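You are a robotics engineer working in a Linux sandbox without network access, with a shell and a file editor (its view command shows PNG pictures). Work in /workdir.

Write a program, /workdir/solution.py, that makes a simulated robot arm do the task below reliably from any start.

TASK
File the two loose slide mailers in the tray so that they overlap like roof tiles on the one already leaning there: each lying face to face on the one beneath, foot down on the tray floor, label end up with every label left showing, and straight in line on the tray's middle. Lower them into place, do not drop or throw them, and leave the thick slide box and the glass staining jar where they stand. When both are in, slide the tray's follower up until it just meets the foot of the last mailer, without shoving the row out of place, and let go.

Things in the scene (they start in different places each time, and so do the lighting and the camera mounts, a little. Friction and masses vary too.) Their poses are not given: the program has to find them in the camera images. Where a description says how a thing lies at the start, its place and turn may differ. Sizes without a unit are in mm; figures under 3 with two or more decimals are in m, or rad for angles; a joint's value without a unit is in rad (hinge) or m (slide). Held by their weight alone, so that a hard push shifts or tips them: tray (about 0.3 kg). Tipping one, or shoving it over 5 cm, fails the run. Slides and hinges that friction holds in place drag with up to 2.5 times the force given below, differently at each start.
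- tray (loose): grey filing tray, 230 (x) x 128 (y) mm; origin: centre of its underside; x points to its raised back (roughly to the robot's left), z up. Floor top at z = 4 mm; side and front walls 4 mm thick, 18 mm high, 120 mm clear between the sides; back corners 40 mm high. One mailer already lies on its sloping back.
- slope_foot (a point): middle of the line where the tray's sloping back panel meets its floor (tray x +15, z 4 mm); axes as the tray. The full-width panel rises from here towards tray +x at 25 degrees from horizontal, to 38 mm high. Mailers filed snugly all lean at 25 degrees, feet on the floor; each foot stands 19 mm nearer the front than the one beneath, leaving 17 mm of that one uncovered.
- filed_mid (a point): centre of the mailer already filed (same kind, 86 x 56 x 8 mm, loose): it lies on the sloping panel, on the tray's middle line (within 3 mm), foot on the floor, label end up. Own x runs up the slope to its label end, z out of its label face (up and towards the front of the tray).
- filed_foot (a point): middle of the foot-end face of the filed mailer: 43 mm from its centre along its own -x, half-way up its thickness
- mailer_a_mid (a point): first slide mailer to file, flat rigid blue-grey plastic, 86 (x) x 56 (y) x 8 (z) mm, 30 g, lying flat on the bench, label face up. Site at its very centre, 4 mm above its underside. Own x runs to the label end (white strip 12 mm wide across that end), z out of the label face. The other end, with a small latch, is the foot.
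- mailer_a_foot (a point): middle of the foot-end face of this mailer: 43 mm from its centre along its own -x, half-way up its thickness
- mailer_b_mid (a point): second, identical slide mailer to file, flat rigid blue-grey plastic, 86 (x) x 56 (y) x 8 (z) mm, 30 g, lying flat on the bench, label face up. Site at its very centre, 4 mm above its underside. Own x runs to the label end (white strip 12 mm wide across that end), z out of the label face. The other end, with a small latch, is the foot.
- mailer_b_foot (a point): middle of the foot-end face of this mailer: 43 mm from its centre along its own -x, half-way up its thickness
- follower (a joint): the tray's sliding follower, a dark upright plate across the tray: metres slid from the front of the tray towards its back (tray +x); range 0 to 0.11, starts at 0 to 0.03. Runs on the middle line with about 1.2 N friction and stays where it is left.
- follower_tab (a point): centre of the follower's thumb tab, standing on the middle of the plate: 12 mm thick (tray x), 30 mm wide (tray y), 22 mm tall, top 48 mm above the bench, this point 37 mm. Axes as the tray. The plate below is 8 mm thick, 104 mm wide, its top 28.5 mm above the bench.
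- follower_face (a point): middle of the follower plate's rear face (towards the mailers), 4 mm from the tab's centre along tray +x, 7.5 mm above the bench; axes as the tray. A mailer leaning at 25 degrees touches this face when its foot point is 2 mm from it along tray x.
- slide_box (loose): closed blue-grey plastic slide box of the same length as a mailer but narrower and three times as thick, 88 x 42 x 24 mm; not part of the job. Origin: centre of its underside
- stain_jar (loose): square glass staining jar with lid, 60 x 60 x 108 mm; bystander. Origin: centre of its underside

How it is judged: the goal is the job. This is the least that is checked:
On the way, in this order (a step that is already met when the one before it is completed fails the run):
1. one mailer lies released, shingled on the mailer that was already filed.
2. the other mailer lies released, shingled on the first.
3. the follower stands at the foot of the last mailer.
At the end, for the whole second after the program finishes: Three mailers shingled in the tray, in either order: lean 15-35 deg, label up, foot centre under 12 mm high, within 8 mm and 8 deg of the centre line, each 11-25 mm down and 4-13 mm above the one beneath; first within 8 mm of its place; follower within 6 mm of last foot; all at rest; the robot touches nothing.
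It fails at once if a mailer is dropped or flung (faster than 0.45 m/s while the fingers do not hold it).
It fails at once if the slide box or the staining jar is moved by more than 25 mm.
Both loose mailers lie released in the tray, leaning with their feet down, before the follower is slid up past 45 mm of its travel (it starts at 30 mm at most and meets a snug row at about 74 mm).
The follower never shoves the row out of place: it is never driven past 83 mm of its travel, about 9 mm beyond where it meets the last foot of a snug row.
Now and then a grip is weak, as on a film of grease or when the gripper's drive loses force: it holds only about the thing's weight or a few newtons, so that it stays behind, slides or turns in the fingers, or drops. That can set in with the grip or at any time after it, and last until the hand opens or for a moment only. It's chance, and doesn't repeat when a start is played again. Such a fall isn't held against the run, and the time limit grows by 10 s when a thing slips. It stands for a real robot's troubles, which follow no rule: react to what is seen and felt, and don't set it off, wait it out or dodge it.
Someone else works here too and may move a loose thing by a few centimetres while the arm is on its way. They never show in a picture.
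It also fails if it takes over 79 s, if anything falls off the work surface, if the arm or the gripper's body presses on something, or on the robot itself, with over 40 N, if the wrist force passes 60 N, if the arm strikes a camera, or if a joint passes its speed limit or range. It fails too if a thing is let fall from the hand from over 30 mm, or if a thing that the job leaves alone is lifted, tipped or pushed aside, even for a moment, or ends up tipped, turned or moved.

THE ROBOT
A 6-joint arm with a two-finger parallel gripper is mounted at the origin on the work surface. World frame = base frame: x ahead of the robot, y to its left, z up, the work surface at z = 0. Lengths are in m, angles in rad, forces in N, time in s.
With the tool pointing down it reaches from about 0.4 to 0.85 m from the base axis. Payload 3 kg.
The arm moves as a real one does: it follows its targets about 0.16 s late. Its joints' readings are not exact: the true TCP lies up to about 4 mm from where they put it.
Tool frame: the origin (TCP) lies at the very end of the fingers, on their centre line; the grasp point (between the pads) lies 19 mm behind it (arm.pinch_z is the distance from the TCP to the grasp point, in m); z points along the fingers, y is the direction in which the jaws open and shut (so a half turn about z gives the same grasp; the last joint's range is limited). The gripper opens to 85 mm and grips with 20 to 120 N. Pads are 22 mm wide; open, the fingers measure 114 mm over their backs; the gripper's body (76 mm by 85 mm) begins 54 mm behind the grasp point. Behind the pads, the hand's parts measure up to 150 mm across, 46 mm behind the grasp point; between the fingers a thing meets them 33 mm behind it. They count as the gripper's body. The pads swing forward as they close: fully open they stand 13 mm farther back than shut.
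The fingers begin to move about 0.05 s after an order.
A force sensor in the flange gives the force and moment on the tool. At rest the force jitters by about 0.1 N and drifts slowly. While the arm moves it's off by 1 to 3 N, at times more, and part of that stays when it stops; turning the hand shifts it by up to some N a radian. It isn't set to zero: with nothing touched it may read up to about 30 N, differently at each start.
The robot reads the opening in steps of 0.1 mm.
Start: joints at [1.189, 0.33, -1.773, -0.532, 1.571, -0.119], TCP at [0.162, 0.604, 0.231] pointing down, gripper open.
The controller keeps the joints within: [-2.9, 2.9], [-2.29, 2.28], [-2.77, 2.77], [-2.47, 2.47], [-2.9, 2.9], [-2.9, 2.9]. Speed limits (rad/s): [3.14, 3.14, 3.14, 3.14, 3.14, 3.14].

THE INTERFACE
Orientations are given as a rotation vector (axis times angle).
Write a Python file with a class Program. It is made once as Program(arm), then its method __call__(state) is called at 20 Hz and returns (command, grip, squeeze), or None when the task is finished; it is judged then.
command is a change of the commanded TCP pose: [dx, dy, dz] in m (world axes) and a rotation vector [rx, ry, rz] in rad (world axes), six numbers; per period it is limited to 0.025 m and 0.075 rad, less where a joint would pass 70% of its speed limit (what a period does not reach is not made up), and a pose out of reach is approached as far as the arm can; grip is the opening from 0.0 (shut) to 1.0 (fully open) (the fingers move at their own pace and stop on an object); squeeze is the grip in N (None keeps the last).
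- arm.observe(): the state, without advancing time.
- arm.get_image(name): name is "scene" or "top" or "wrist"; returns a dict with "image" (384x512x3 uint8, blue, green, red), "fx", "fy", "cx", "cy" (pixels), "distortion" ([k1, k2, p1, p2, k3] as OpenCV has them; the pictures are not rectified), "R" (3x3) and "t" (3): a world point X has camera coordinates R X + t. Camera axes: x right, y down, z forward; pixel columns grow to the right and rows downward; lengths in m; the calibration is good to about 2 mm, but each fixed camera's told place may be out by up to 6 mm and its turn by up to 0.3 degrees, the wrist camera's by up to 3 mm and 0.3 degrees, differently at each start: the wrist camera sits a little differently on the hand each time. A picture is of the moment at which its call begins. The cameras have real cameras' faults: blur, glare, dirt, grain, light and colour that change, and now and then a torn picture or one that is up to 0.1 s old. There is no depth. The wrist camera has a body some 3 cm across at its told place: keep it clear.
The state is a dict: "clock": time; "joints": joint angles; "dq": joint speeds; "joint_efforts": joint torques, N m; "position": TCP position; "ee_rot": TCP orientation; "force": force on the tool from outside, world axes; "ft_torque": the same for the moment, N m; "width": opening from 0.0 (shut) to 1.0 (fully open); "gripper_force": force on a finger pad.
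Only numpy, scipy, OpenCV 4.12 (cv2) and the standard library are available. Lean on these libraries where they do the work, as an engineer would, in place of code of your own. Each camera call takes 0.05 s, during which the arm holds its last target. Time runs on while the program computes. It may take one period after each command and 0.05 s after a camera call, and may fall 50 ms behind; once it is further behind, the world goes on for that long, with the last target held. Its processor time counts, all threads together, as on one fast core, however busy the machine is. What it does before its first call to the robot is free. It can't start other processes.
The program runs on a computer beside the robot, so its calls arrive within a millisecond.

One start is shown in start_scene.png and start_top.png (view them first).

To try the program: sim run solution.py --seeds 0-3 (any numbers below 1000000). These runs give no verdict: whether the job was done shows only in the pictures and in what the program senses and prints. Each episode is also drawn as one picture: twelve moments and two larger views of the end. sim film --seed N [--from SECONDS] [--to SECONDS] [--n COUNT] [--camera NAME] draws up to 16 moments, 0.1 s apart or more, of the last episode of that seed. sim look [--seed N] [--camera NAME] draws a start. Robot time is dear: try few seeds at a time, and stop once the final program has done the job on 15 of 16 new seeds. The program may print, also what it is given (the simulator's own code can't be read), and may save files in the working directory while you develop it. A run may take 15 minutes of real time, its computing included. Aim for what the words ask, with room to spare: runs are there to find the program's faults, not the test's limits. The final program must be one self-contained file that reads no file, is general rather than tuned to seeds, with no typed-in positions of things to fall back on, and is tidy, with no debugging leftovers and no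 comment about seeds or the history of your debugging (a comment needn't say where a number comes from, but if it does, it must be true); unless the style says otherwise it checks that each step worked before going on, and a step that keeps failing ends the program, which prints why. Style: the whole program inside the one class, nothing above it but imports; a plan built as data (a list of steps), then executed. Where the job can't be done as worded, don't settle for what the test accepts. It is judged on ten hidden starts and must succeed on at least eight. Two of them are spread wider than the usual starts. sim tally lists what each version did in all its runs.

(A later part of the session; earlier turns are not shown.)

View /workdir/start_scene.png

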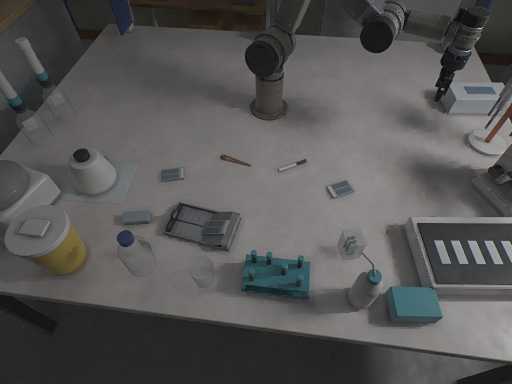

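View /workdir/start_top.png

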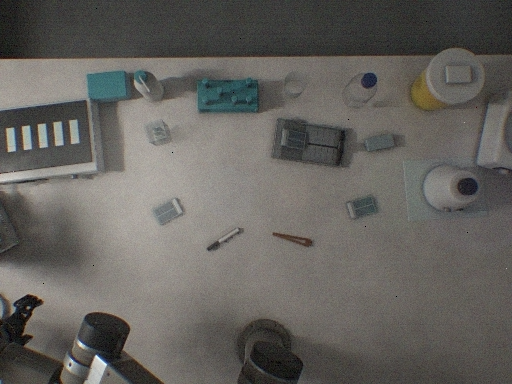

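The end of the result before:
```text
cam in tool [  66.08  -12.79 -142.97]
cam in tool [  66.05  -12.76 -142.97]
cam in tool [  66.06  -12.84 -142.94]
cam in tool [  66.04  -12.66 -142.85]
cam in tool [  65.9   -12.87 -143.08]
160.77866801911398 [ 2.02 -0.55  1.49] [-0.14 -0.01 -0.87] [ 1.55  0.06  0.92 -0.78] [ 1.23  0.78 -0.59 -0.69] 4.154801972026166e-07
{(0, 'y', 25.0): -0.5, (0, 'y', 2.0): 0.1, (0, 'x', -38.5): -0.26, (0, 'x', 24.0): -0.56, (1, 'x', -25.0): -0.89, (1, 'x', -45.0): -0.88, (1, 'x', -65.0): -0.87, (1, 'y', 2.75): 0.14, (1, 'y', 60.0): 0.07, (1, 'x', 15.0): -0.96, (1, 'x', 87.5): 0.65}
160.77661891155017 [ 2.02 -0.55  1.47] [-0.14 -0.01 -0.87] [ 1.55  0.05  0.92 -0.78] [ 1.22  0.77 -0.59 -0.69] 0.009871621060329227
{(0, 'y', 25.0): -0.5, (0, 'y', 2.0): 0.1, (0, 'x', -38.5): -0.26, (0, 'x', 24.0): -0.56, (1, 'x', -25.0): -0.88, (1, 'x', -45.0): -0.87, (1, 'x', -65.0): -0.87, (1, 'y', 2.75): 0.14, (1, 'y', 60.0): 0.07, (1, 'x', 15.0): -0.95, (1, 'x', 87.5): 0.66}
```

```bash
cd /workdir; cat > solution.py <<'E'
import cv2
import numpy as np
from scipy.ndimage import gaussian_filter1d
from scipy.optimize import least_squares
from scipy.spatial.transform import Rotation


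class Program:
    """Files two slide mailers in the tray like roof tiles and closes the follower on them.

    The top camera says roughly where things are; the wrist camera measures them by fitting
    edge models. Lengths are in mm and poses are 4x4 matrices. The "hand" frame is the tool
    frame turned half about its x axis: z runs up the hand and the camera sits on its +x side.
    Steps and motions are generators that yield one command per control period.
    """

    class StepFailed(Exception):
        """A step's check did not pass; the message says why."""

    PERIOD = 0.05
    MAX_FAILURES = 4
    TOOL_TO_HAND = np.diag([1.0, -1.0, -1.0])

    # Mailers and tray.
    LEAN = np.radians(25)
    WIDTH = 56.0
    FOOT = np.array([-43.0, 0.0, 0.0])
    WINDOWS_X = -7.5            # middle of the two dark windows along the mailer
    FIRST_FOOT_X = 13.3         # foot of the filed mailer in the tray frame
    FOOT_Z = 7.6
    FOOT_PITCH = 19.0
    FOOT_TO_FACE = 2.0          # foot point to follower face when they touch
    FACE_HOME_X = -100.5        # follower face at zero travel
    MAX_TRAVEL = 78.0

    # Hand.
    FULL_OPENING = 85.0
    READY_OPENING = 72.0
    SQUEEZE = 40.0
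    TRAVEL_Z = 125.0            # clears the staining jar
    PUSH_Z = 34.0               # fingertips behind the thumb tab
    PUSH_REACH = 21.0           # TCP to follower face while the pads' edge is on the tab

    # Coarse looks: rectangles (x0, x1, y0, y1, log brightness, blueness) against the bench.
    WINDOW_PATCHES = [(-36, 36, -28, 28, -0.15, 0.15),
                      (-31, 31, 2, 24.5, -0.42, 0.2), (-31, 31, -24.5, -2, -0.42, 0.2)]
    TRAY_PATCHES = [(-115, 115, -64, 64, -0.55, 0.05), (-105, -75, -52, 52, -0.95, 0.05),
                    (-75, 10, -3, 3, -1.1, 0.05), (12, 90, -28, 28, -0.5, 0.2),
                    (77, 88, -25, 25, -0.1, 0.0)]
    RISE, LINE, ANY = range(3)  # edge kinds: dark to light, thin dark line, either way

    # ------------------------------------------------------------------ plan

    def __init__(self, arm):
        cv2.setNumThreads(1)
        self.arm = arm
        self.window_edges = self.make_window_edges()
        self.follower_edges = self.make_follower_edges()
        self.state = arm.observe()
        self.home = self.hand()
        self.target = self.hand()
        self.grip = self.FULL_OPENING
        self.camera_shift = np.zeros(3)   # true minus told place of the wrist camera, hand frame
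        self.tray = None
        self.row = []                     # filed mailers in the tray frame, bottom first
        self.sightings = []               # rough poses of loose mailers, likeliest first
        self.mailer = None                # where the mailer being filed was found
        self.held = None                  # its pose in the hand frame while it is gripped
        self.commands = self.execute(self.make_plan())

    def __call__(self, state):
        self.state = state
        return next(self.commands, None)

    def make_plan(self):
        """Steps as (name, action, arguments, step to go back to if this one fails)."""
        plan = [("survey", self.survey, (), "survey"),
                ("measure tray", self.measure_tray, (), "survey")]
        for slot in (1, 2):
            find = f"find mailer {slot}"
            plan += [(find, self.find_mailer, (), find),
                     (f"pick mailer {slot}", self.pick_mailer, (), find),
                     (f"lay mailer {slot}", self.lay_mailer, (), find),
                     (f"check mailer {slot}", self.check_mailer, (slot,), find)]
        return plan + [("close follower", self.close_follower, (), "close follower"),
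                       ("check follower", self.check_follower, (), "close follower")]

    def execute(self, plan):
        names = [step[0] for step in plan]
        failures = dict.fromkeys(names, 0)
        index = 0
        while index < len(plan):
            name, action, arguments, fall_back = plan[index]
            try:
                yield from action(*arguments)
                index += 1
            except self.StepFailed as reason:
                failures[name] += 1
                print(f"{self.state['clock']:.1f} s: '{name}' failed: {reason}")
                yield from self.recover()
                if failures[name] == self.MAX_FAILURES:
                    print(f"Giving up: '{name}' keeps failing: {reason}")
                    return
                index = names.index(fall_back)
        print("Done: both mailers are filed and the follower is closed.")

    # ------------------------------------------------------------------ steps

    def survey(self):
        """Find the tray and the likely mailers from above, with the arm out of the way."""
        yield from self.travel(self.home)
        view = self.look("top", frames=3)
        planes = [self.pose((550, 0, 15), yaw) for yaw in np.radians(np.arange(24, 157, 6))]
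        score, rim = self.search(view, self.TRAY_PATCHES, planes, 400, cell=4, margin=14)[0]
        if score < 0.4:
            raise self.StepFailed("no tray in the top picture")
        self.tray = rim @ self.pose((0, 0, -15))

        ranked = []
        for outline, hit in self.search(view, self.WINDOW_PATCHES, self.turns((550, 0, 8), 12),
                                        600, cell=3, margin=8, count=16):
            if 330 < np.hypot(*hit[:2, 3]) < 850 and not self.over_tray(hit):
                pattern, hit = self.search(view, self.WINDOW_PATCHES, self.turns(hit[:3, 3], 6),
                                           12, cell=2, margin=0)[0]
                ranked.append((outline + pattern, hit))
        ranked.sort(key=lambda entry: -entry[0])
        self.sightings = [hit for _, hit in ranked[:4]]

    def measure_tray(self):
        """Measure the tray at two turns of the hand, which also gives the camera's offset."""
        self.row = [self.slot_pose(self.FIRST_FOOT_X)]
        places, hands = [], []
        for turn in (0, -np.pi / 2):
            yaw = self.angles(self.tray)[0] + turn
            yield from self.travel(self.vantage(self.tray, yaw, 45))
            view, self.row[-1] = yield from self.read_tray(self.row[-1])
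            places.append(self.tray[:2, 3])
            hands.append(view["hand"][:2, :2])
        shift = np.linalg.solve(hands[0] - hands[1], places[1] - places[0])
        if np.linalg.norm(shift) > 8:
            raise self.StepFailed("the tray moved between the two looks")
        self.camera_shift[:2] += shift
        self.tray[:2, 3] += hands[1] @ shift

    def find_mailer(self):
        """Visit the sightings until the wrist camera confirms a loose mailer."""
        if not self.sightings:
            yield from self.survey()
        while self.sightings:
            sighting = self.sightings.pop(0)
            yaw = self.angles(self.grasp_frame(sighting))[0]
            yield from self.travel(self.vantage(sighting, yaw, 40))
            for _ in range(2):
                self.mailer = self.locate_loose(self.look("wrist"), sighting, 90)
                if self.mailer is not None:
                    return
                yield from self.wait(0.1)
        raise self.StepFailed("no loose mailer lying label up can be seen")

    def pick_mailer(self):
        """Grip the mailer across its width, at its middle, and lift it."""
        for _ in range(3):
            hover = self.grasp_frame(self.mailer) @ self.pose((0, 0, 28))
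            yield from self.move(hover, force_limit=20)
            yield from self.settle()
            if (yield from self.follow_mailer()) < 6:
                break
        grasp = self.grasp_frame(self.mailer)
        on_bench = grasp[2, 2] > 0.999 and not self.over_tray(grasp)
        setback, gripping_setback = map(self.pad_setback, (self.READY_OPENING, self.WIDTH))
        if on_bench:
            yield from self.move(grasp @ self.pose((0, 0, 2 - setback)), 80, force_limit=8)
            touched = yield from self.feel(-grasp[:3, 2], 13)
            bench = self.hand()[2, 3] + setback
            if not touched or abs(bench + 4 - grasp[2, 3]) > 6:
                raise self.StepFailed("the fingers did not meet the bench beside the mailer")
            grasp[2, 3] = bench + 4
        yield from self.move(grasp @ self.pose((0, 0, -2.8 - gripping_setback)), 40,
                             force_limit=None if on_bench else 8)
        yield from self.settle()
        if (yield from self.follow_mailer()) > 6:
            raise self.StepFailed("the mailer is not between the fingers")
        if on_bench:
            self.camera_shift[2] += grasp[2, 3] - self.mailer[2, 3]

        yield from self.set_fingers(0)
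        if not self.gripping():
            raise self.StepFailed(f"the fingers closed to {self.opening():.0f} mm")
        self.held = np.linalg.inv(self.hand()) @ self.mailer
        yield from self.move(self.raised(self.target, 20), 80)
        yield from self.settle()
        yield from self.read_held()

    def lay_mailer(self):
        """Carry the mailer over, lean it, lower it until it lands on the row, and let go."""
        for _ in range(3):
            yaw = self.angles(self.tray @ np.linalg.inv(self.held))[0]
            yield from self.travel(self.vantage(self.tray @ self.row[-1], yaw, 80))
            _, self.row[-1] = yield from self.read_tray(self.row[-1])
            yield from self.read_held()
            yield from self.move(self.raised(self.laying_pose(), 40), force_limit=20)
            yield from self.settle()
            view = yield from self.read_held()
            if self.tray_stayed(view):
                break
        else:
            raise self.StepFailed("the tray does not stay where it was measured")
        yield from self.move(self.raised(self.laying_pose(), 4), 80, force_limit=8)
        if not (yield from self.feel(np.array([0, 0, -1.0]), 9)):
            yield from self.read_held()
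            foot = self.apply(np.linalg.inv(self.tray) @ self.hand() @ self.held, self.FOOT)
            if foot[2] > self.FOOT_Z + 3:
                raise self.StepFailed("the mailer did not land in the tray")
        yield from self.release()

    def check_mailer(self, slot):
        """Check that the released mailer is shingled on the one beneath."""
        middle = self.tray @ self.pose((5, 0, 0))
        yield from self.travel(self.vantage(middle, self.angles(self.target)[0], 50))
        expected = self.slot_pose(self.foot_x(self.row[-1]) - self.FOOT_PITCH)
        _, laid = yield from self.read_tray(expected)
        uncovered = -(np.linalg.inv(self.row[-1]) @ laid)[0, 3]
        skew, lean, _ = np.degrees(self.angles(laid))
        report = (f"leaves {uncovered:.1f} mm uncovered, {laid[1, 3]:+.1f} mm and {skew:+.1f} deg "
                  f"off the middle line, leaning {lean:.0f} deg")
        if not (13.5 < uncovered < 22 and abs(laid[1, 3]) < 4 and abs(skew) < 4 and 19 < lean < 31):
            raise self.StepFailed(f"it {report}")
        print(f"Mailer {slot} {report}.")
        self.row.append(laid)
        self.mailer = None

    def close_follower(self):
        """Push the thumb tab from behind with shut fingers, measuring the gap between strokes."""
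        self.grip = 0.0
        yield from self.travel(self.vantage(self.tray, self.angles(self.tray)[0], 55))
        face, stop = yield from self.read_follower()
        yield from self.move(self.raised(self.pushing_pose(face - 7), 30), force_limit=20)
        yield from self.settle()
        face, stop = yield from self.read_follower()
        yield from self.move(self.raised(self.pushing_pose(face - 7), 22), force_limit=20)
        yield from self.move(self.pushing_pose(face - 7), 50, force_limit=8)
        for _ in range(5):
            if stop - face < 0.8:
                break
            goal = stop if stop - face < 9 else min(stop - 5, face + 30)
            yield from self.move(self.pushing_pose(goal), 45, force_limit=12)
            yield from self.settle()
            face, stop = yield from self.read_follower(near=goal)
        yield from self.move(self.target @ self.pose((-5, 0, 0)), 45)

    def check_follower(self):
        """Lift the hand clear and check that the follower stands at the last foot."""
        yield from self.move(self.raised(self.target, 50))
        yield from self.settle()
        face, stop = yield from self.read_follower()
        if stop - face > 2.5:
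            raise self.StepFailed(f"the follower is {stop - face:.1f} mm short of the last foot")
        print(f"Follower at {face - self.FACE_HOME_X:.1f} mm of travel, gap {stop - face:.1f} mm.")

    def recover(self):
        """After a failed step: empty the hand safely, rise, and note where to look again."""
        self.target = self.hand()
        if self.held is not None and self.opening() > 5:
            self.held = None
            rest = self.grasp_frame(self.mailer)
            if np.linalg.norm((rest - self.target)[:2, 3]) > 15:
                yield from self.travel(self.raised(rest, self.TRAVEL_Z))
                yield from self.move(self.raised(rest, 50))
            yield from self.feel(np.array([0, 0, -1.0]), self.target[2, 3] - rest[2, 3] + 8, 20)
            yield from self.set_fingers(self.READY_OPENING)
        elif self.held is not None:
            self.mailer = self.target @ self.held
            self.held = None
        self.grip = self.READY_OPENING if self.mailer is not None else self.grip
        if self.mailer is not None:
            self.sightings.insert(0, self.pose(self.mailer[:3, 3], self.angles(self.mailer)[0]))
            self.mailer = None
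        yield from self.rise()

    # ------------------------------------------------------------------ poses of the job

    def slot_pose(self, foot_x):
        """A mailer filed on the middle line with its foot at foot_x, in the tray frame."""
        return self.pose((foot_x, 0, self.FOOT_Z), lean=self.LEAN) @ self.pose(-self.FOOT)

    def foot_x(self, filed):
        return self.apply(filed, self.FOOT)[0]

    def laying_pose(self):
        """Hand pose that files the held mailer a hair short of snug, so its foot lands first."""
        slot = self.slot_pose(self.foot_x(self.row[-1]) - self.FOOT_PITCH - 0.4)
        return self.tray @ slot @ np.linalg.inv(self.held)

    def pushing_pose(self, face_x):
        return self.tray @ self.pose((face_x - self.PUSH_REACH, 0, self.PUSH_Z))

    def vantage(self, thing, yaw, ahead):
        """Upright hand pose at travel height with the thing `ahead` mm to the camera's side."""
        return self.pose((*thing[:2, 3], self.TRAVEL_Z), yaw) @ self.pose((-ahead, 0, 0))

    def grasp_frame(self, mailer):
        """Of the two equal grasps, the one within the last joint's range that keeps the
        camera towards the middle of the bench, away from the tall things round it."""
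        inward = 0.7 * self.tray[:2, 3] - mailer[:2, 3]
        inward /= np.linalg.norm(inward) + 1e-6
        nearby = np.linalg.norm((mailer - self.target)[:2, 3]) < 90

        def merit(frame):
            kept = nearby and frame[:3, 0] @ self.target[:3, 0] > 0.8
            return (abs(self.wrist_turn(frame)) < (2.82 if kept else 2.62), kept,
                    frame[:2, 0] @ inward)
        return max((mailer @ self.pose(yaw=yaw) for yaw in (0, np.pi)), key=merit)

    def over_tray(self, thing, margin=0):
        x, y, _ = self.apply(np.linalg.inv(self.tray), thing[:3, 3])
        return abs(x) < 115 + margin and abs(y) < 64 + margin

    # ------------------------------------------------------------------ motion

    def hand(self):
        hand = self.pose(1000 * np.asarray(self.state["position"]))
        hand[:3, :3] = Rotation.from_rotvec(self.state["ee_rot"]).as_matrix() @ self.TOOL_TO_HAND
        return hand

    def opening(self):
        return self.state["width"] * self.FULL_OPENING

    def gripping(self):
        return abs(self.opening() - self.WIDTH) < 5

    @staticmethod
    def pad_setback(opening):
        """How far the fingertips stand behind the TCP; they swing on an arc."""
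        return 56.7 - np.sqrt(57.0 ** 2 - (opening / 2 - 6) ** 2)

    @staticmethod
    def base_turn(hand):
        """The first joint's angle for an upright hand, which stands 75 mm beside the arm's plane."""
        x, y = hand[:2, 3]
        return np.arctan2(y, x) - np.arcsin(75 / max(np.hypot(x, y), 150))

    def wrist_turn(self, hand):
        """The last joint's angle for an upright hand."""
        return (self.base_turn(hand) - self.angles(hand)[0] + np.pi) % (2 * np.pi) - np.pi

    def command(self, target):
        shift = (target - self.target)[:3, 3] / 1000
        turn = Rotation.from_matrix(target[:3, :3] @ self.target[:3, :3].T).as_rotvec()
        self.target = target
        return np.r_[shift, turn], self.grip / self.FULL_OPENING, self.SQUEEZE

    def wait(self, seconds):
        for _ in range(round(seconds / self.PERIOD)):
            yield self.command(self.target)

    def settle(self):
        """Wait for the arm to stand still, and make up whatever it fell short of its target."""
        for _ in range(2):
            yield from self.wait(0.2)
            for _ in range(20):
                if np.abs(self.state["dq"]).max() < 0.012:
                    break
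                yield from self.wait(self.PERIOD)
            miss = np.linalg.inv(self.target) @ self.hand()
            if np.linalg.norm(miss[:3, 3]) < 3 and np.abs(self.angles(miss)).max() < 0.02:
                return
            goal, self.target = self.target, self.hand()
            yield from self.move(goal, 150)

    def move(self, goal, speed=420, force_limit=None):
        """Straight, smooth move that turns the way the last joint allows. It fails if a held
        mailer is lost or the force jumps by more than force_limit."""
        start, end = (np.r_[hand[:3, 3], self.base_turn(hand) - self.wrist_turn(hand),
                            self.angles(hand)[1:]] for hand in (self.target, goal))
        distance, angle = (np.linalg.norm(part) for part in np.split(end - start, 2))
        seconds = np.pi / 2 * max(distance / speed, angle / 1.35, np.sqrt(distance / 700))
        periods = int(np.ceil(seconds / self.PERIOD))
        forces = [np.array(self.state["force"])]
        for phase in np.linspace(0, np.pi, periods + 1)[1:]:
            point = start + (end - start) * (1 - np.cos(phase)) / 2
            yield self.command(self.pose(point[:3], *point[3:]))
            forces = forces[-5:] + [np.array(self.state["force"])]
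            if force_limit and np.linalg.norm(forces[-1] - forces[0]) > force_limit:
                yield from self.halt()
                raise self.StepFailed("the hand met something on its way")
            if self.held is not None and not self.gripping():
                yield from self.wait(0.5)
                raise self.StepFailed("the mailer slipped from the fingers")

    def halt(self):
        """Take back the lead that the target has over the arm."""
        yield self.command(self.hand())
        yield from self.wait(0.2)

    def feel(self, direction, distance, speed=10):
        """Creep along direction until something pushes back; returns whether it did."""
        yield from self.wait(0.2)
        start, pushes = self.target, []
        for travelled in np.arange(0, distance + 0.25 * speed, speed * self.PERIOD):
            pushes = pushes[-5:] + [-direction @ self.state["force"]]
            if pushes[-1] - min(pushes) > 3:
                yield from self.halt()
                return True
            yield self.command(self.pose(direction * min(travelled, distance)) @ start)
        return False

    def rise(self):
        yield from self.move(self.raised(self.target, max(0, self.TRAVEL_Z - self.target[2, 3])))

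    def travel(self, goal):
        yield from self.rise()
        yield from self.move(goal)
        yield from self.settle()

    def set_fingers(self, opening):
        self.grip = opening
        yield from self.wait(0.15)
        for _ in range(20):
            before = self.opening()
            yield from self.wait(0.1)
            if abs(self.opening() - before) < 0.25:
                return

    def release(self):
        self.mailer, self.held = self.hand() @ self.held, None
        yield from self.set_fingers(self.READY_OPENING)
        yield from self.move(self.target @ self.pose((0, 0, 15)), 80)

    # ------------------------------------------------------------------ measuring

    def follow_mailer(self):
        """Measure the loose mailer again; returns how far it is from where it was."""
        for _ in range(3):
            view = self.look("wrist")
            found, quality = self.fit_loose(view, self.mailer)
            if quality < 0.8:
                found = self.locate_loose(view, self.mailer, 60)
            if found is not None:
                moved = np.linalg.norm((found - self.mailer)[:2, 3])
                self.mailer = found
                return moved
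            yield from self.wait(0.1)
        raise self.StepFailed("the mailer is no longer in sight")

    def read_held(self):
        """Measure how the mailer sits in the fingers; returns the view used."""
        for _ in range(3):
            view = self.look("wrist")
            for turn in np.radians([0, -12, 12]):
                guess = view["hand"] @ self.held @ self.pose(lean=turn)
                found, quality = self.fit(dict(view, loaded=False), self.window_edges, guess,
                                          (4, 3, 3, 3, 6, 1))
                if quality > 0.7:
                    self.held = np.linalg.inv(view["hand"]) @ found
                    if self.held[2, 3] < self.pad_setback(self.WIDTH) - 2:
                        raise self.StepFailed("the mailer is sliding out of the fingers")
                    return view
            yield from self.wait(0.1)
        raise self.StepFailed("the mailer does not sit in the fingers as it was gripped")

    def read_tray(self, expected):
        """Measure the tray; returns the view and the row's top mailer in the tray frame."""
        for _ in range(4):
            view = self.look("wrist")
            for guess in self.row_guesses(view, self.tray @ expected):
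                top, quality = self.fit(view, self.window_edges, guess, (5, 5, 4, 5, 2, 1))
                if quality < 0.7:
                    continue
                implied = (top @ np.linalg.inv(expected))[:3, 3]
                yaw = self.angles(top)[0] - self.angles(expected)[0]
                for start in (self.tray, self.pose((*implied[:2], self.tray[2, 3]), yaw)):
                    tray, quality = self.fit_tray(view, start, expected)
                    if quality > 0.6:
                        self.tray = tray
                        return view, np.linalg.inv(tray) @ top
            yield from self.wait(0.1)
        raise self.StepFailed("the tray and its top mailer cannot be made out")

    def row_guesses(self, view, top):
        """Where the top mailer may be: as expected, or else wherever its windows show."""
        yield top
        windows = self.pose((self.WINDOWS_X, 0, 4))
        planes = [self.pose((top @ windows)[:3, 3], self.angles(top)[0] + turn, self.LEAN)
                  for turn in np.radians(np.arange(-25, 26, 5))]
        for _, hit in self.search(view, self.WINDOW_PATCHES, planes, 70, cell=2, margin=0, count=2):
            yield hit @ np.linalg.inv(windows)

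    def fit_tray(self, view, guess, top):
        return self.fit(view, self.make_tray_edges(self.foot_x(top)), guess, (3, 3, 3, 3, 0, 0))

    def tray_stayed(self, view):
        tray, quality = self.fit_tray(view, self.tray, self.row[-1])
        return quality > 0.5 and np.linalg.norm((tray - self.tray)[:2, 3]) < 4

    def read_follower(self, near=None):
        """Tray x of the follower's face, and of where it meets the last foot."""
        view, self.row[-1] = yield from self.read_tray(self.row[-1])
        stop = min(self.foot_x(self.row[-1]) - self.FOOT_TO_FACE, self.FACE_HOME_X + self.MAX_TRAVEL)
        places = np.arange(self.FACE_HOME_X - 4, stop + 4, 0.125)
        response = self.edge_response(view, self.tray, self.follower_edges, places)
        score = np.tanh(response / 0.1).mean(axis=0)
        if near is not None:
            score *= np.abs(places - near) < 5
        return places[np.argmax(score)], stop

    def locate_loose(self, view, guess, radius):
        """Pose of an unfiled mailer near the guess, or None. By the tray it may lie tilted."""
        x, y = guess[:2, 3]
        layers = [self.turns((x, y, 8), 6)]
        if self.over_tray(guess, 60):
            slope = self.pose(yaw=self.angles(self.tray)[0], lean=self.LEAN)
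            layers += [self.turns((x, y, z), 6) for z in (22, 38)]
            layers += [[self.pose((x, y, z)) @ slope @ turn for turn in self.turns((0, 0, 0), 6)]
                       for z in (27, 42)]
        filed = [(self.tray @ member)[:3, 3] for member in self.row]
        for planes in layers:
            hits = self.search(view, self.WINDOW_PATCHES, planes, radius, cell=2, margin=0, count=3)
            for _, hit in hits:
                found, quality = self.fit_loose(view, hit @ self.pose((-self.WINDOWS_X, 0, -4)))
                if quality > 0.75:
                    reverse = found @ self.pose((2 * self.WINDOWS_X, 0, 0), np.pi)
                    found = max(found, reverse, key=lambda way: self.label_evidence(view, way))
                    if all(np.linalg.norm(found[:3, 3] - place) > 7 for place in filed):
                        return found
        return None

    def fit_loose(self, view, guess):
        """Fit a loose mailer freely, then hold it level if it lies on the bench."""
        found, quality = self.fit(view, self.window_edges, guess, (6, 6, 10, 6, 12, 12))
        if quality > 0.5 and found[2, 3] < 12 and found[2, 2] > np.cos(np.radians(7)):
            level = self.pose(found[:3, 3], self.angles(found)[0])
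            return self.fit(view, self.window_edges, level, (5, 5, 5, 5, 0, 0))
        return found, quality

    def label_evidence(self, view, mailer):
        """How much the +x end looks like a white strip with the blue-grey rim at both sides."""
        points = np.array([[(x, y, 4) for x in np.linspace(32.5, 40, 6)]
                           for y in (-26.8, 26.8, -22, 22)])
        grey, blue = self.sample(view["tones"], self.project(view, mailer, points)).mean(axis=1).T
        whiteness = grey - 2 * blue
        return np.min(whiteness[2:] - whiteness[:2]) + grey[2:].mean()

    # ------------------------------------------------------------------ edge models

    @staticmethod
    def edge_model(lines):
        """Sample lines (start, end, across, kind) into rows of point, along, across, kind."""
        rows = []
        for start, end, across, kind in lines:
            along = np.subtract(end, start)
            length = np.linalg.norm(along)
            rows += [[*point, *along / length, *across, kind]
                     for point in np.linspace(start, end, max(2, int(length / 3.5)))]
        return np.array(rows)

    def make_window_edges(self):
        back, front = self.WINDOWS_X - 31, self.WINDOWS_X + 31
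        return self.edge_model(line for s in (-1, 1) for line in [
            ((back + 3, 24.5 * s, 4), (front - 3, 24.5 * s, 4), (0, s, 0), self.RISE),
            ((back + 3, 2 * s, 4), (front - 3, 2 * s, 4), (0, -s, 0), self.RISE),
            ((back, 4.5 * s, 4), (back, 22.5 * s, 4), (-1, 0, 0), self.RISE),
            ((front, 4.5 * s, 4), (front, 22.5 * s, 4), (1, 0, 0), self.RISE)])

    def make_tray_edges(self, foot_x):
        """Ruled lines, the slot up to the row's foot, the rims and the ends of the slope."""
        return self.edge_model(line for s in (-1, 1) for line in [
            *[((x, 10 * s, 4), (x, 52 * s, 4), (1, 0, 0), self.LINE) for x in (-25, -45, -65)],
            ((-64, 2.9 * s, 4), (foot_x - 12, 2.9 * s, 4), (0, s, 0), self.RISE),
            ((-70, 60 * s, 18), (30, 60 * s, 18), (0, s, 0), self.RISE),
            ((15, 35 * s, 4), (15, 57 * s, 4), (1, 0, 0), self.ANY),
            ((89, 35 * s, 38), (89, 57 * s, 38), (1, 0, 0), self.ANY)])

    def make_follower_edges(self):
        """Edges of the plate and the tab, with the plate's rear face at x = 0."""
        lines = [((x, -13, 48), (x, 13, 48), (1, 0, 0), self.ANY) for x in (-10, 2)]
        for s in (-1, 1):
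            lines += [((0, 12 * s, 4.5), (0, 50 * s, 4.5), (1, 0, 0), self.RISE)]
            lines += [((x, 22 * s, 28.5), (x, 50 * s, 28.5), (1, 0, 0), self.ANY) for x in (-8, 0)]
        return self.edge_model(lines)

    # ------------------------------------------------------------------ vision

    def look(self, camera, frames=1):
        """An undistorted picture with its projection matrix and the hand's state."""
        self.state = self.arm.observe()
        shots = [self.arm.get_image(camera) for _ in range(frames)]
        shot, hand = shots[0], self.hand()
        lens = np.array([[shot["fx"], 0, shot["cx"]], [0, shot["fy"], shot["cy"]], [0, 0, 1]])
        image = np.sort([each["image"] for each in shots], axis=0)[frames // 2]
        image = cv2.undistort(image, lens, np.asarray(shot["distortion"])).astype(np.float32) + 10
        turn = np.asarray(shot["R"])
        eye = -1000 * turn.T @ shot["t"]
        if camera == "wrist":
            eye += hand[:3, :3] @ self.camera_shift
        grey = cv2.cvtColor(image, cv2.COLOR_BGR2GRAY)
        blue = cv2.GaussianBlur(np.log(image[..., 0] / image[..., 2]), (0, 0), 1)
        return dict(grey=grey, tones=cv2.merge([np.log(grey), blue]), eye=eye,
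                    projection=lens @ np.c_[turn, -turn @ eye],
                    hand=hand, opening=self.opening(), loaded=self.held is not None)

    @staticmethod
    def template(patches, margin, cell):
        """The patches drawn at `cell` mm a pixel, and the drawing's half size in pixels."""
        half = np.round((np.array(patches[0])[[1, 3]] + margin) / cell).astype(int)
        x, y = (np.arange(-h, h + 1) * cell for h in half)
        image = np.zeros((len(y), len(x), 2))
        for x0, x1, y0, y1, *tone in patches:
            cover = np.outer(np.clip(np.minimum(y - y0, y1 - y) / cell + 0.5, 0, 1),
                             np.clip(np.minimum(x - x0, x1 - x) / cell + 0.5, 0, 1))
            image += cover[..., None] * (tone - image)
        return cv2.GaussianBlur(image.astype(np.float32), (0, 0), 0.7), half

    def search(self, view, patches, planes, radius, cell, margin, count=1):
        """Match the patches in the picture flattened onto each plane: best (score, pose) first."""
        template, half = self.template(patches, margin, cell)
        reach = int(radius / cell)
        size = half + reach
        grid = np.array([[cell, 0, -size[0] * cell], [0, cell, -size[1] * cell], [0, 0, 0], [0, 0, 1]])
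        hits = []
        for plane in planes:
            flat = cv2.warpPerspective(view["tones"], view["projection"] @ plane @ grid,
                                       tuple(2 * size + 1), borderMode=cv2.BORDER_REPLICATE,
                                       flags=cv2.INTER_LINEAR | cv2.WARP_INVERSE_MAP)
            scores = cv2.matchTemplate(flat, template, cv2.TM_CCOEFF_NORMED)
            for _ in range(count):
                _, score, _, at = cv2.minMaxLoc(scores)
                cv2.circle(scores, at, int(30 / cell), -1, -1)
                ray = self.apply(plane, np.r_[(np.array(at) - reach) * cell, 0]) - view["eye"]
                hit = plane.copy()
                hit[:3, 3] = view["eye"] + ray * (plane[2, 3] - view["eye"][2]) / ray[2]
                hits.append((score, hit))
        best = []
        for score, hit in sorted(hits, key=lambda entry: -entry[0]):
            if len(best) < count and all(np.linalg.norm((hit - b)[:2, 3]) > 35 for _, b in best):
                best.append((score, hit))
        return best

    def visible(self, view, frame, points):
        """Which points are in the wrist picture and not behind the hand or what it holds."""
        pixels = self.project(view, frame, points)
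        inside = np.all((pixels > 4) & (pixels < np.array(view["grey"].shape[::-1]) - 5), axis=1)
        to_hand = np.linalg.inv(view["hand"])
        eye = self.apply(to_hand, view["eye"])
        rays = self.apply(to_hand @ frame, points) - eye
        x, y, _ = (eye - rays * eye[2] / rays[:, 2:]).T
        if view["loaded"]:
            return inside & ((x > 46) | ((x > 14) & (np.abs(y) > 33)))
        return inside & ((x > 14) | ((x > -44) & (np.abs(y) < view["opening"] / 2)))

    def edge_response(self, view, frame, edges, offsets):
        """Edge strength for every model point (rows) shifted across its edge (columns)."""
        points = (edges[:, None, None, :3] + edges[:, None, None, 6:9] * offsets[:, None, None]
                  + edges[:, None, None, 3:6] * np.linspace(-1.5, 1.5, 4)[:, None])
        pixels = self.project(view, frame, points).reshape(len(edges), -1, 2)
        profile = self.sample(view["grey"], pixels).reshape(points.shape[:3]).mean(axis=2)
        step = offsets[1] - offsets[0]
        level = gaussian_filter1d(profile, 2 / step, mode="nearest")
        slope, bend = (gaussian_filter1d(profile, 0.6 / step, order=k, mode="nearest", truncate=6)
                       / (level * step ** k) for k in (1, 2))
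        return np.choose(edges[:, 9:].astype(int), [slope, bend, np.abs(slope)])

    def fit(self, view, edges, guess, slack):
        """Refine a pose on the picture's edges. slack is how far the guess may be out (x, y, z
        in mm; yaw, lean, roll in degrees). Returns the pose and a quality from 0 to 1: the
        share of edge points that agree, lengthwise and crosswise edges counting equally."""
        slack = np.r_[slack[:3], np.radians(slack[3:])]

        def moved(change):
            return guess @ self.pose((change * slack)[:3], *(change * slack)[3:])

        def misses(change):
            return np.sum((self.project(view, moved(change), points) - targets) * normals, axis=1)

        def cost(change):
            scaled = misses(change) / (0.3 * span)
            return np.r_[np.sign(scaled) * np.sqrt(np.log1p(scaled ** 2)), change]

        change = np.zeros(6)
        for span in (4.5, 2.5, 1.5):
            frame = moved(change)
            seen = edges[self.visible(view, frame, edges[:, :3])]
            if len(seen) < 25:
                return guess, 0.0
            offsets = np.arange(-span - 2, span + 2.01, 0.125)
            response = self.edge_response(view, frame, seen, offsets) * (np.abs(offsets) <= span)
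            shifts = offsets[response.argmax(axis=1)]
            found = (response.max(axis=1) > 0.012) & (np.abs(shifts) < span)
            if found.sum() < 12:
                return guess, 0.0
            points, along, across = np.split(seen[found, :9], 3, axis=1)
            targets = self.project(view, frame, points + across * shifts[found, None])
            tangents = self.project(view, frame, points + along) - self.project(view, frame, points)
            normals = tangents[:, ::-1] * [1, -1] / np.linalg.norm(tangents, axis=1, keepdims=True)
            change = least_squares(cost, change, method="lm", xtol=1e-3, ftol=1e-3, max_nfev=80).x
        found[found] = np.abs(misses(change)) < 0.7
        crosswise = seen[:, 6] != 0
        if crosswise.all() or not crosswise.any():
            return guess, 0.0
        return moved(change), np.sqrt(found[crosswise].mean() * found[~crosswise].mean())

    # ------------------------------------------------------------------ geometry

    @staticmethod
    def pose(place=(0, 0, 0), yaw=0.0, lean=0.0, roll=0.0):
        """A frame turned by yaw, its x axis raised by lean, then rolled about that axis."""
        frame = np.eye(4)
        frame[:3, :3] = Rotation.from_euler("ZYX", [yaw, -lean, roll]).as_matrix()
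        frame[:3, 3] = place
        return frame

    @staticmethod
    def angles(frame):
        """Yaw, lean and roll, as pose takes them."""
        return Rotation.from_matrix(frame[:3, :3]).as_euler("ZYX") * [1, -1, 1]

    @staticmethod
    def apply(frame, points):
        return points @ frame[:3, :3].T + frame[:3, 3]

    @staticmethod
    def sample(image, pixels):
        return cv2.remap(image, pixels.astype(np.float32), None, cv2.INTER_LINEAR,
                         borderMode=cv2.BORDER_REPLICATE)

    def project(self, view, frame, points):
        rays = self.apply(view["projection"] @ frame, points)
        return rays[..., :2] / rays[..., 2:]

    def raised(self, frame, height):
        return self.pose((0, 0, height)) @ frame

    def turns(self, place, step):
        """Level frames at one place through half a turn, `step` degrees apart."""
        return [self.pose(place, yaw) for yaw in np.radians(np.arange(0, 180, step))]
E
sed -i 's/        self.grip = self.FULL_OPENING$/        self.grip = self.READY_OPENING/' solution.py
cat > devtail.py <<'E'

import pickle, sys, time, os
_Base = Program
def _sh(T): return np.round(np.r_[T[:3,3], np.degrees(_Base.angles(T))],1).tolist()
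class Program(_Base):
    def __init__(s, arm):
        s.rec=dict(views=[],log=[],states=[]); s.tag='%d'%(time.time()*1000)
        class A:
            observe=staticmethod(arm.observe)
            @staticmethod
            def get_image(n):
                s.last=arm.get_image(n); return s.last
        super().__init__(A)
    def L(s,*a): s.rec['log'].append('%.2f '%s.state['clock']+' '.join(str(x) for x in a))
    def __call__(s, st):
        s.rec['states'].append((dict(st),s.target,s.grip))
        try: r=super().__call__(st)
        except Exception:
            import traceback; print(traceback.format_exc()); r=None
        if r is None or 77<st['clock']<77.3:
            pickle.dump(s.rec,open(f'data/r{s.tag}.pkl','wb')); print('REC',s.tag,'shift',s.camera_shift.round(1))
        return r
    def make_plan(s):
        def wrap(n,a):
            def g(*x):
                s.L('STEP',n); yield from a(*x)
            return g
        return [(n,wrap(n,a),*x) for n,a,*x in super().make_plan()]
    def look(s,c,frames=1):
        v=super().look(c,frames); s.rec['views'].append(dict({k:x for k,x in v.items() if k not in('grey','tones')},shot=s.last,who=sys._getframe(1).f_code.co_name,t=s.state['clock'],tray=s.tray,row=list(s.row),fits=[])); return v
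    def fit(s,v,e,g,sl):
        T,q=super().fit(v,e,g,sl); s.rec['views'][-1]['fits'].append((e,g,sl,T,q,v['loaded']))
        s.L('  v%d'%(len(s.rec['views'])-1),sys._getframe(1).f_code.co_name,_sh(T),'q%.2f'%q); return T,q
    def label_evidence(s,v,m):
        r=super().label_evidence(v,m); s.L('  label %.2f'%r); return r
    def read_held(s):
        r=yield from super().read_held(); s.L('  held',_sh(s.held),'open %.1f'%s.opening(),s.state['gripper_force']); return r
    def read_follower(s,*a,**k):
        r=yield from super().read_follower(*a,**k); s.rec['views'][-1]['fol']=(r,s.tray); s.L('  follower',np.round(r,1),k,'finger %.1f'%((np.linalg.inv(s.tray)@s.hand())[0,3]+s.PUSH_REACH)); return r
    def feel(s,*a):
        z=s.target[2,3]; r=yield from super().feel(*a); s.L('  feel',r,'went %.1f'%(z-s.hand()[2,3]),_sh(s.hand())); return r
E
cat > dr.sh <<'E'
#!/bin/bash
cat solution.py devtail.py $2 > dev.py
sim run dev.py --seeds $1 | tee last.txt
awk '/^seed [0-9]+:/{s=$2; sub(":","",s)} /REC/{print "mv data/r"$2".pkl data/s"s".pkl"}' last.txt | sh 2>/dev/null
E
cat > lg.py <<'E'
import pickle,sys,numpy as np,cv2
from solution import Program
r=pickle.load(open(f'data/s{sys.argv[1]}.pkl','rb')); s=Program.__new__(Program)
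if len(sys.argv)==2: print('\n'.join(r['log']))
elif sys.argv[2]=='f':
    for st,T,g in r['states']:
        if float(sys.argv[3])<=st['clock']<=float(sys.argv[4]): print('%.2f'%st['clock'],(st['position']*1e3).round(1),T[:3,3].round(1),st['force'].round(1),round(st['width']*85,1),round(st['gripper_force'],1))
else:
    out=[]
    for i in map(int,sys.argv[2:]):
        v=r['views'][i]; I=cv2.resize(v['shot']['image'],None,fx=1.25,fy=1.25,interpolation=cv2.INTER_CUBIC)
        for e,g,sl,T,q,ld in v['fits']:
            for p in s.project(v,T,e[:,:3]): cv2.circle(I,((p+.5)*1.25).astype(int),0,(0,255,0) if q>.6 else (0,0,255),-1)
        cv2.putText(I,f"{i} {v['who']} {v['t']:.1f}",(5,15),0,.5,(0,0,255)); out.append(I)
    while len(out)%3: out.append(out[0]*0)
    cv2.imwrite('m.png',np.vstack([np.hstack(out[i:i+3]) for i in range(0,len(out),3)]))
E
chmod +x dr.sh; ./dr.sh 0; python3 lg.py 0
```

```text
seed 0: stopped at 89.00 s: out of time (89.0 s, 0.53 s of it while the program computed)
  peaks (forces smoothed over 0.04 s; joint_speed as a share of its limit): {'wrist_N': 29.06, 'joint_speed': 0.53}
  printed:
    Mailer 1 leaves 17.2 mm uncovered, -2.1 mm and +0.2 deg off the middle line, leaning 25 deg.
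    43.2 s: 'lay mailer 2' failed: the tray does not stay where it was measured
    70.9 s: 'lay mailer 2' failed: the tray does not stay where it was measured
    REC 1799217132316 shift [ 2.5 -0.3 -0.5]
    REC 1799217132316 shift [ 2.5 -0.3 -0.5]
    REC 1799217132316 shift [ 2.5 -0.3 -0.5]
    REC 1799217132316 shift [ 2.5 -0.3 -0.5]
    REC 1799217132316 shift [ 2.5 -0.3 -0.5]
seed 0 drawn, picture: /workdir/pics/film_3_0.png
1 run
0.00 STEP survey
0.20 STEP measure tray
4.33   v1 read_tray [543.9, -58.5, 29.2, 71.0, 24.2, 0.0] q0.68
4.33   v1 read_tray [542.0, -64.0, 26.3, 71.2, 25.5, 0.4] q1.00
4.33   v1 fit_tray [527.0, -114.4, 1.1, 71.1, -0.0, 0.0] q1.00
6.67   v2 read_tray [540.5, -60.4, 25.6, 70.9, 26.1, 0.4] q1.00
6.67   v2 fit_tray [525.7, -111.0, 1.3, 71.2, -0.0, 0.0] q0.99
6.67 STEP find mailer 1
9.12   v3 fit_loose [535.2, -401.3, 5.7, 79.5, 2.6, 0.9] q1.00
9.12   v3 fit_loose [535.3, -401.4, 4.6, 79.4, -0.0, 0.0] q1.00
9.12   label 5.40
9.12   label 5.70
9.12 STEP pick mailer 1
10.22   v4 fit_loose [533.3, -416.0, 4.1, -100.5, -0.1, 0.1] q1.00
10.22   v4 fit_loose [533.3, -415.9, 4.2, -100.5, -0.0, 0.0] q1.00
12.43   feel True went 7.4 [533.6, -415.9, -9.4, 79.4, -0.0, -0.1]
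13.12   v5 fit_loose [533.5, -415.9, 4.1, -100.5, -0.2, -0.0] q1.00
13.12   v5 fit_loose [533.5, -416.0, 4.0, -100.5, -0.0, 0.0] q1.00
14.18   v6 read_held [534.8, -415.3, 21.2, -100.5, -0.1, -0.3] q0.98
14.18   held [0.6, -1.2, 4.9, -179.9, -0.1, -0.3] open 54.2 42.13729798793793
14.18 STEP lay mailer 1
19.12   v7 read_tray [544.0, -61.8, 25.1, 71.5, 26.2, -0.4] q1.00
19.12   v7 fit_tray [529.2, -112.3, -0.4, 71.1, -0.0, 0.0] q1.00
19.18   v8 read_held [566.8, 14.3, 130.3, 71.1, 0.0, -0.2] q1.00
19.18   held [0.9, -1.1, 4.9, 179.9, 0.0, -0.3] open 54.2 42.15260982513428
20.38   v9 read_held [540.8, -80.4, 66.4, 71.2, 23.9, -0.8] q1.00
20.38   held [1.2, -1.0, 5.1, 180.0, -0.9, -1.0] open 54.2 42.15624153614044
20.38   v9 fit_tray [527.7, -112.2, -0.8, 71.1, -0.0, 0.0] q1.00
22.27   feel True went 4.1 [542.5, -77.6, 21.3, -108.9, -25.8, -0.9]
22.93 STEP check mailer 1
24.62   v10 read_tray [541.0, -80.6, 24.5, 71.4, 24.7, -0.1] q1.00
24.62   v10 fit_tray [528.1, -111.9, -0.0, 71.2, -0.0, 0.0] q1.00
24.62 STEP find mailer 2
26.02   v11 fit_loose [625.9, -262.0, 3.2, 46.4, 0.2, -1.1] q1.00
26.02   v11 fit_loose [625.8, -261.9, 3.1, 46.4, -0.0, 0.0] q1.00
26.02   label 5.54
26.02   label 5.70
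26.02 STEP pick mailer 2
27.12   v12 fit_loose [614.8, -271.9, 2.4, -133.9, -0.6, 1.3] q1.00
27.12   v12 fit_loose [614.7, -272.0, 2.6, -133.7, -0.0, 0.0] q1.00
29.18   feel True went 5.8 [615.0, -272.2, -9.4, -133.7, 0.1, 0.1]
29.88   v13 fit_loose [614.5, -272.0, 2.6, -133.7, 0.0, 0.5] q1.00
29.88   v13 fit_loose [614.5, -272.0, 2.5, -133.7, -0.0, 0.0] q1.00
30.93   v14 read_held [613.8, -271.5, 22.1, -133.7, -0.9, -0.1] q0.97
30.93   held [0.3, -1.0, 5.9, -0.0, -1.1, -0.2] open 55.2 14.066161215305328
30.93 STEP lay mailer 2
36.12   v15 read_tray [541.1, -81.0, 25.0, 71.3, 26.0, 0.1] q1.00
36.12   v15 fit_tray [527.8, -112.1, 0.5, 71.1, -0.0, 0.0] q1.00
36.17   v16 read_held [516.5, -156.4, 132.7, 71.1, -1.4, 0.1] q0.94
36.17   held [0.3, -1.2, 7.0, -0.0, -1.5, 0.1] open 55.2 14.072218984365463
37.38   v17 read_held [533.0, -97.7, 66.9, 71.2, 26.1, 0.0] q0.88
37.38   held [-0.2, -1.3, 6.6, -0.0, -0.4, 0.2] open 55.2 14.074435830116272
37.38   v17 fit_tray [527.8, -112.1, 0.5, 71.1, -0.0, 0.0] q0.00
39.02   v18 read_tray [541.1, -81.0, 25.1, 71.2, 25.4, 0.1] q1.00
39.02   v18 fit_tray [527.8, -112.1, 0.2, 71.1, -0.0, 0.0] q1.00
39.08   v19 read_held [516.3, -156.6, 133.1, 71.1, -0.8, 0.2] q0.94
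39.08   held [0.5, -1.2, 7.0, -0.0, -0.9, 0.2] open 55.2 14.072204232215881
40.27   v20 read_held [533.2, -98.4, 66.3, 71.2, 25.8, -0.0] q0.88
40.27   held [-0.1, -1.3, 6.6, 0.0, -0.2, 0.3] open 55.2 14.074355363845825
40.27   v20 fit_tray [527.8, -112.1, 0.2, 71.1, -0.0, 0.0] q0.00
41.92   v21 read_tray [541.1, -81.0, 25.1, 71.2, 25.2, 0.1] q1.00
41.92   v21 fit_tray [527.8, -112.1, 0.1, 71.0, -0.0, 0.0] q0.98
41.98   v22 read_held [516.1, -156.6, 133.0, 71.0, -1.2, 0.1] q0.94
41.98   held [0.4, -1.2, 7.1, -0.0, -1.3, 0.1] open 55.2 14.072280675172806
43.17   v23 read_held [533.2, -98.4, 66.5, 71.1, 25.6, 0.1] q0.88
43.17   held [-0.1, -1.3, 6.8, -0.1, -0.8, 0.3] open 55.2 14.074587374925613
43.17   v23 fit_tray [527.8, -112.1, 0.1, 71.0, -0.0, 0.0] q0.00
52.23   feel True went 56.5 [614.7, -272.6, -4.0, -133.7, 0.0, 0.3]
53.27 STEP find mailer 2
54.02   v24 fit_loose [625.0, -262.2, 4.0, 46.2, 2.0, -2.7] q1.00
54.02   v24 fit_loose [624.8, -262.1, 4.1, 46.3, -0.0, 0.0] q1.00
54.02   label 5.54
54.02   label 5.69
54.02 STEP pick mailer 2
55.08   v25 fit_loose [614.0, -272.1, 2.4, -133.9, -0.7, 0.8] q1.00
55.08   v25 fit_loose [613.9, -272.2, 2.9, -133.8, -0.0, 0.0] q1.00
57.02   feel True went 5.9 [613.5, -272.8, -9.2, -133.8, 0.0, 0.2]
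57.67   v26 fit_loose [613.7, -272.2, 2.8, -133.8, 0.3, 0.1] q1.00
57.67   v26 fit_loose [613.7, -272.1, 2.7, -133.8, -0.0, 0.0] q1.00
58.73   v27 read_held [612.9, -271.3, 22.7, -134.0, -1.0, -0.1] q0.97
58.73   held [-0.7, -1.0, 7.3, -0.1, -1.1, -0.1] open 54.4 42.18683838844299
58.73 STEP lay mailer 2
63.88   v28 read_tray [541.0, -81.1, 25.5, 71.2, 24.9, 0.3] q1.00
63.88   v28 fit_tray [527.7, -112.2, 0.7, 71.0, -0.0, 0.0] q1.00
63.92   v29 read_held [515.4, -158.7, 133.2, 71.0, -1.7, 0.2] q0.96
63.92   held [-0.8, -1.2, 8.6, -0.1, -1.7, 0.1] open 54.4 42.16501772403717
65.12   v30 read_held [532.0, -98.6, 66.3, 70.9, 25.2, 0.2] q0.92
65.12   held [-1.3, -1.2, 8.4, -0.2, -1.6, 0.3] open 54.4 42.16699540615082
65.12   v30 fit_tray [527.7, -112.2, 0.7, 71.0, -0.0, 0.0] q0.00
66.78   v31 read_tray [541.1, -81.0, 25.6, 71.3, 25.3, 0.7] q1.00
66.78   v31 fit_tray [527.7, -112.3, 0.8, 71.0, -0.0, 0.0] q1.00
66.83   v32 read_held [515.0, -158.2, 133.4, 71.0, -1.6, 0.5] q0.96
66.83   held [-0.8, -1.2, 8.5, -0.1, -1.7, 0.5] open 54.4 42.165366411209106
68.03   v33 read_held [532.3, -98.9, 66.4, 70.8, 24.3, 0.2] q0.90
68.03   held [-1.4, -1.2, 8.6, -0.2, -2.4, 0.6] open 54.4 42.1673583984375
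68.03   v33 fit_tray [527.7, -112.3, 0.8, 71.0, -0.0, 0.0] q0.00
69.67   v34 read_tray [541.0, -81.1, 25.4, 71.2, 24.9, 0.7] q1.00
69.67   v34 fit_tray [527.7, -112.2, 0.7, 71.0, -0.0, 0.0] q1.00
69.72   v35 read_held [515.1, -158.2, 133.3, 71.0, -2.5, 0.7] q0.94
69.72   held [-0.9, -1.2, 8.7, -0.2, -2.7, 0.6] open 54.4 42.16542363166809
70.92   v36 read_held [532.3, -99.1, 66.5, 70.8, 24.4, 0.3] q0.93
70.92   held [-1.4, -1.2, 9.0, -0.3, -3.3, 0.8] open 54.4 42.16798782348633
70.92   v36 fit_tray [527.7, -112.2, 0.7, 71.0, -0.0, 0.0] q0.00
```

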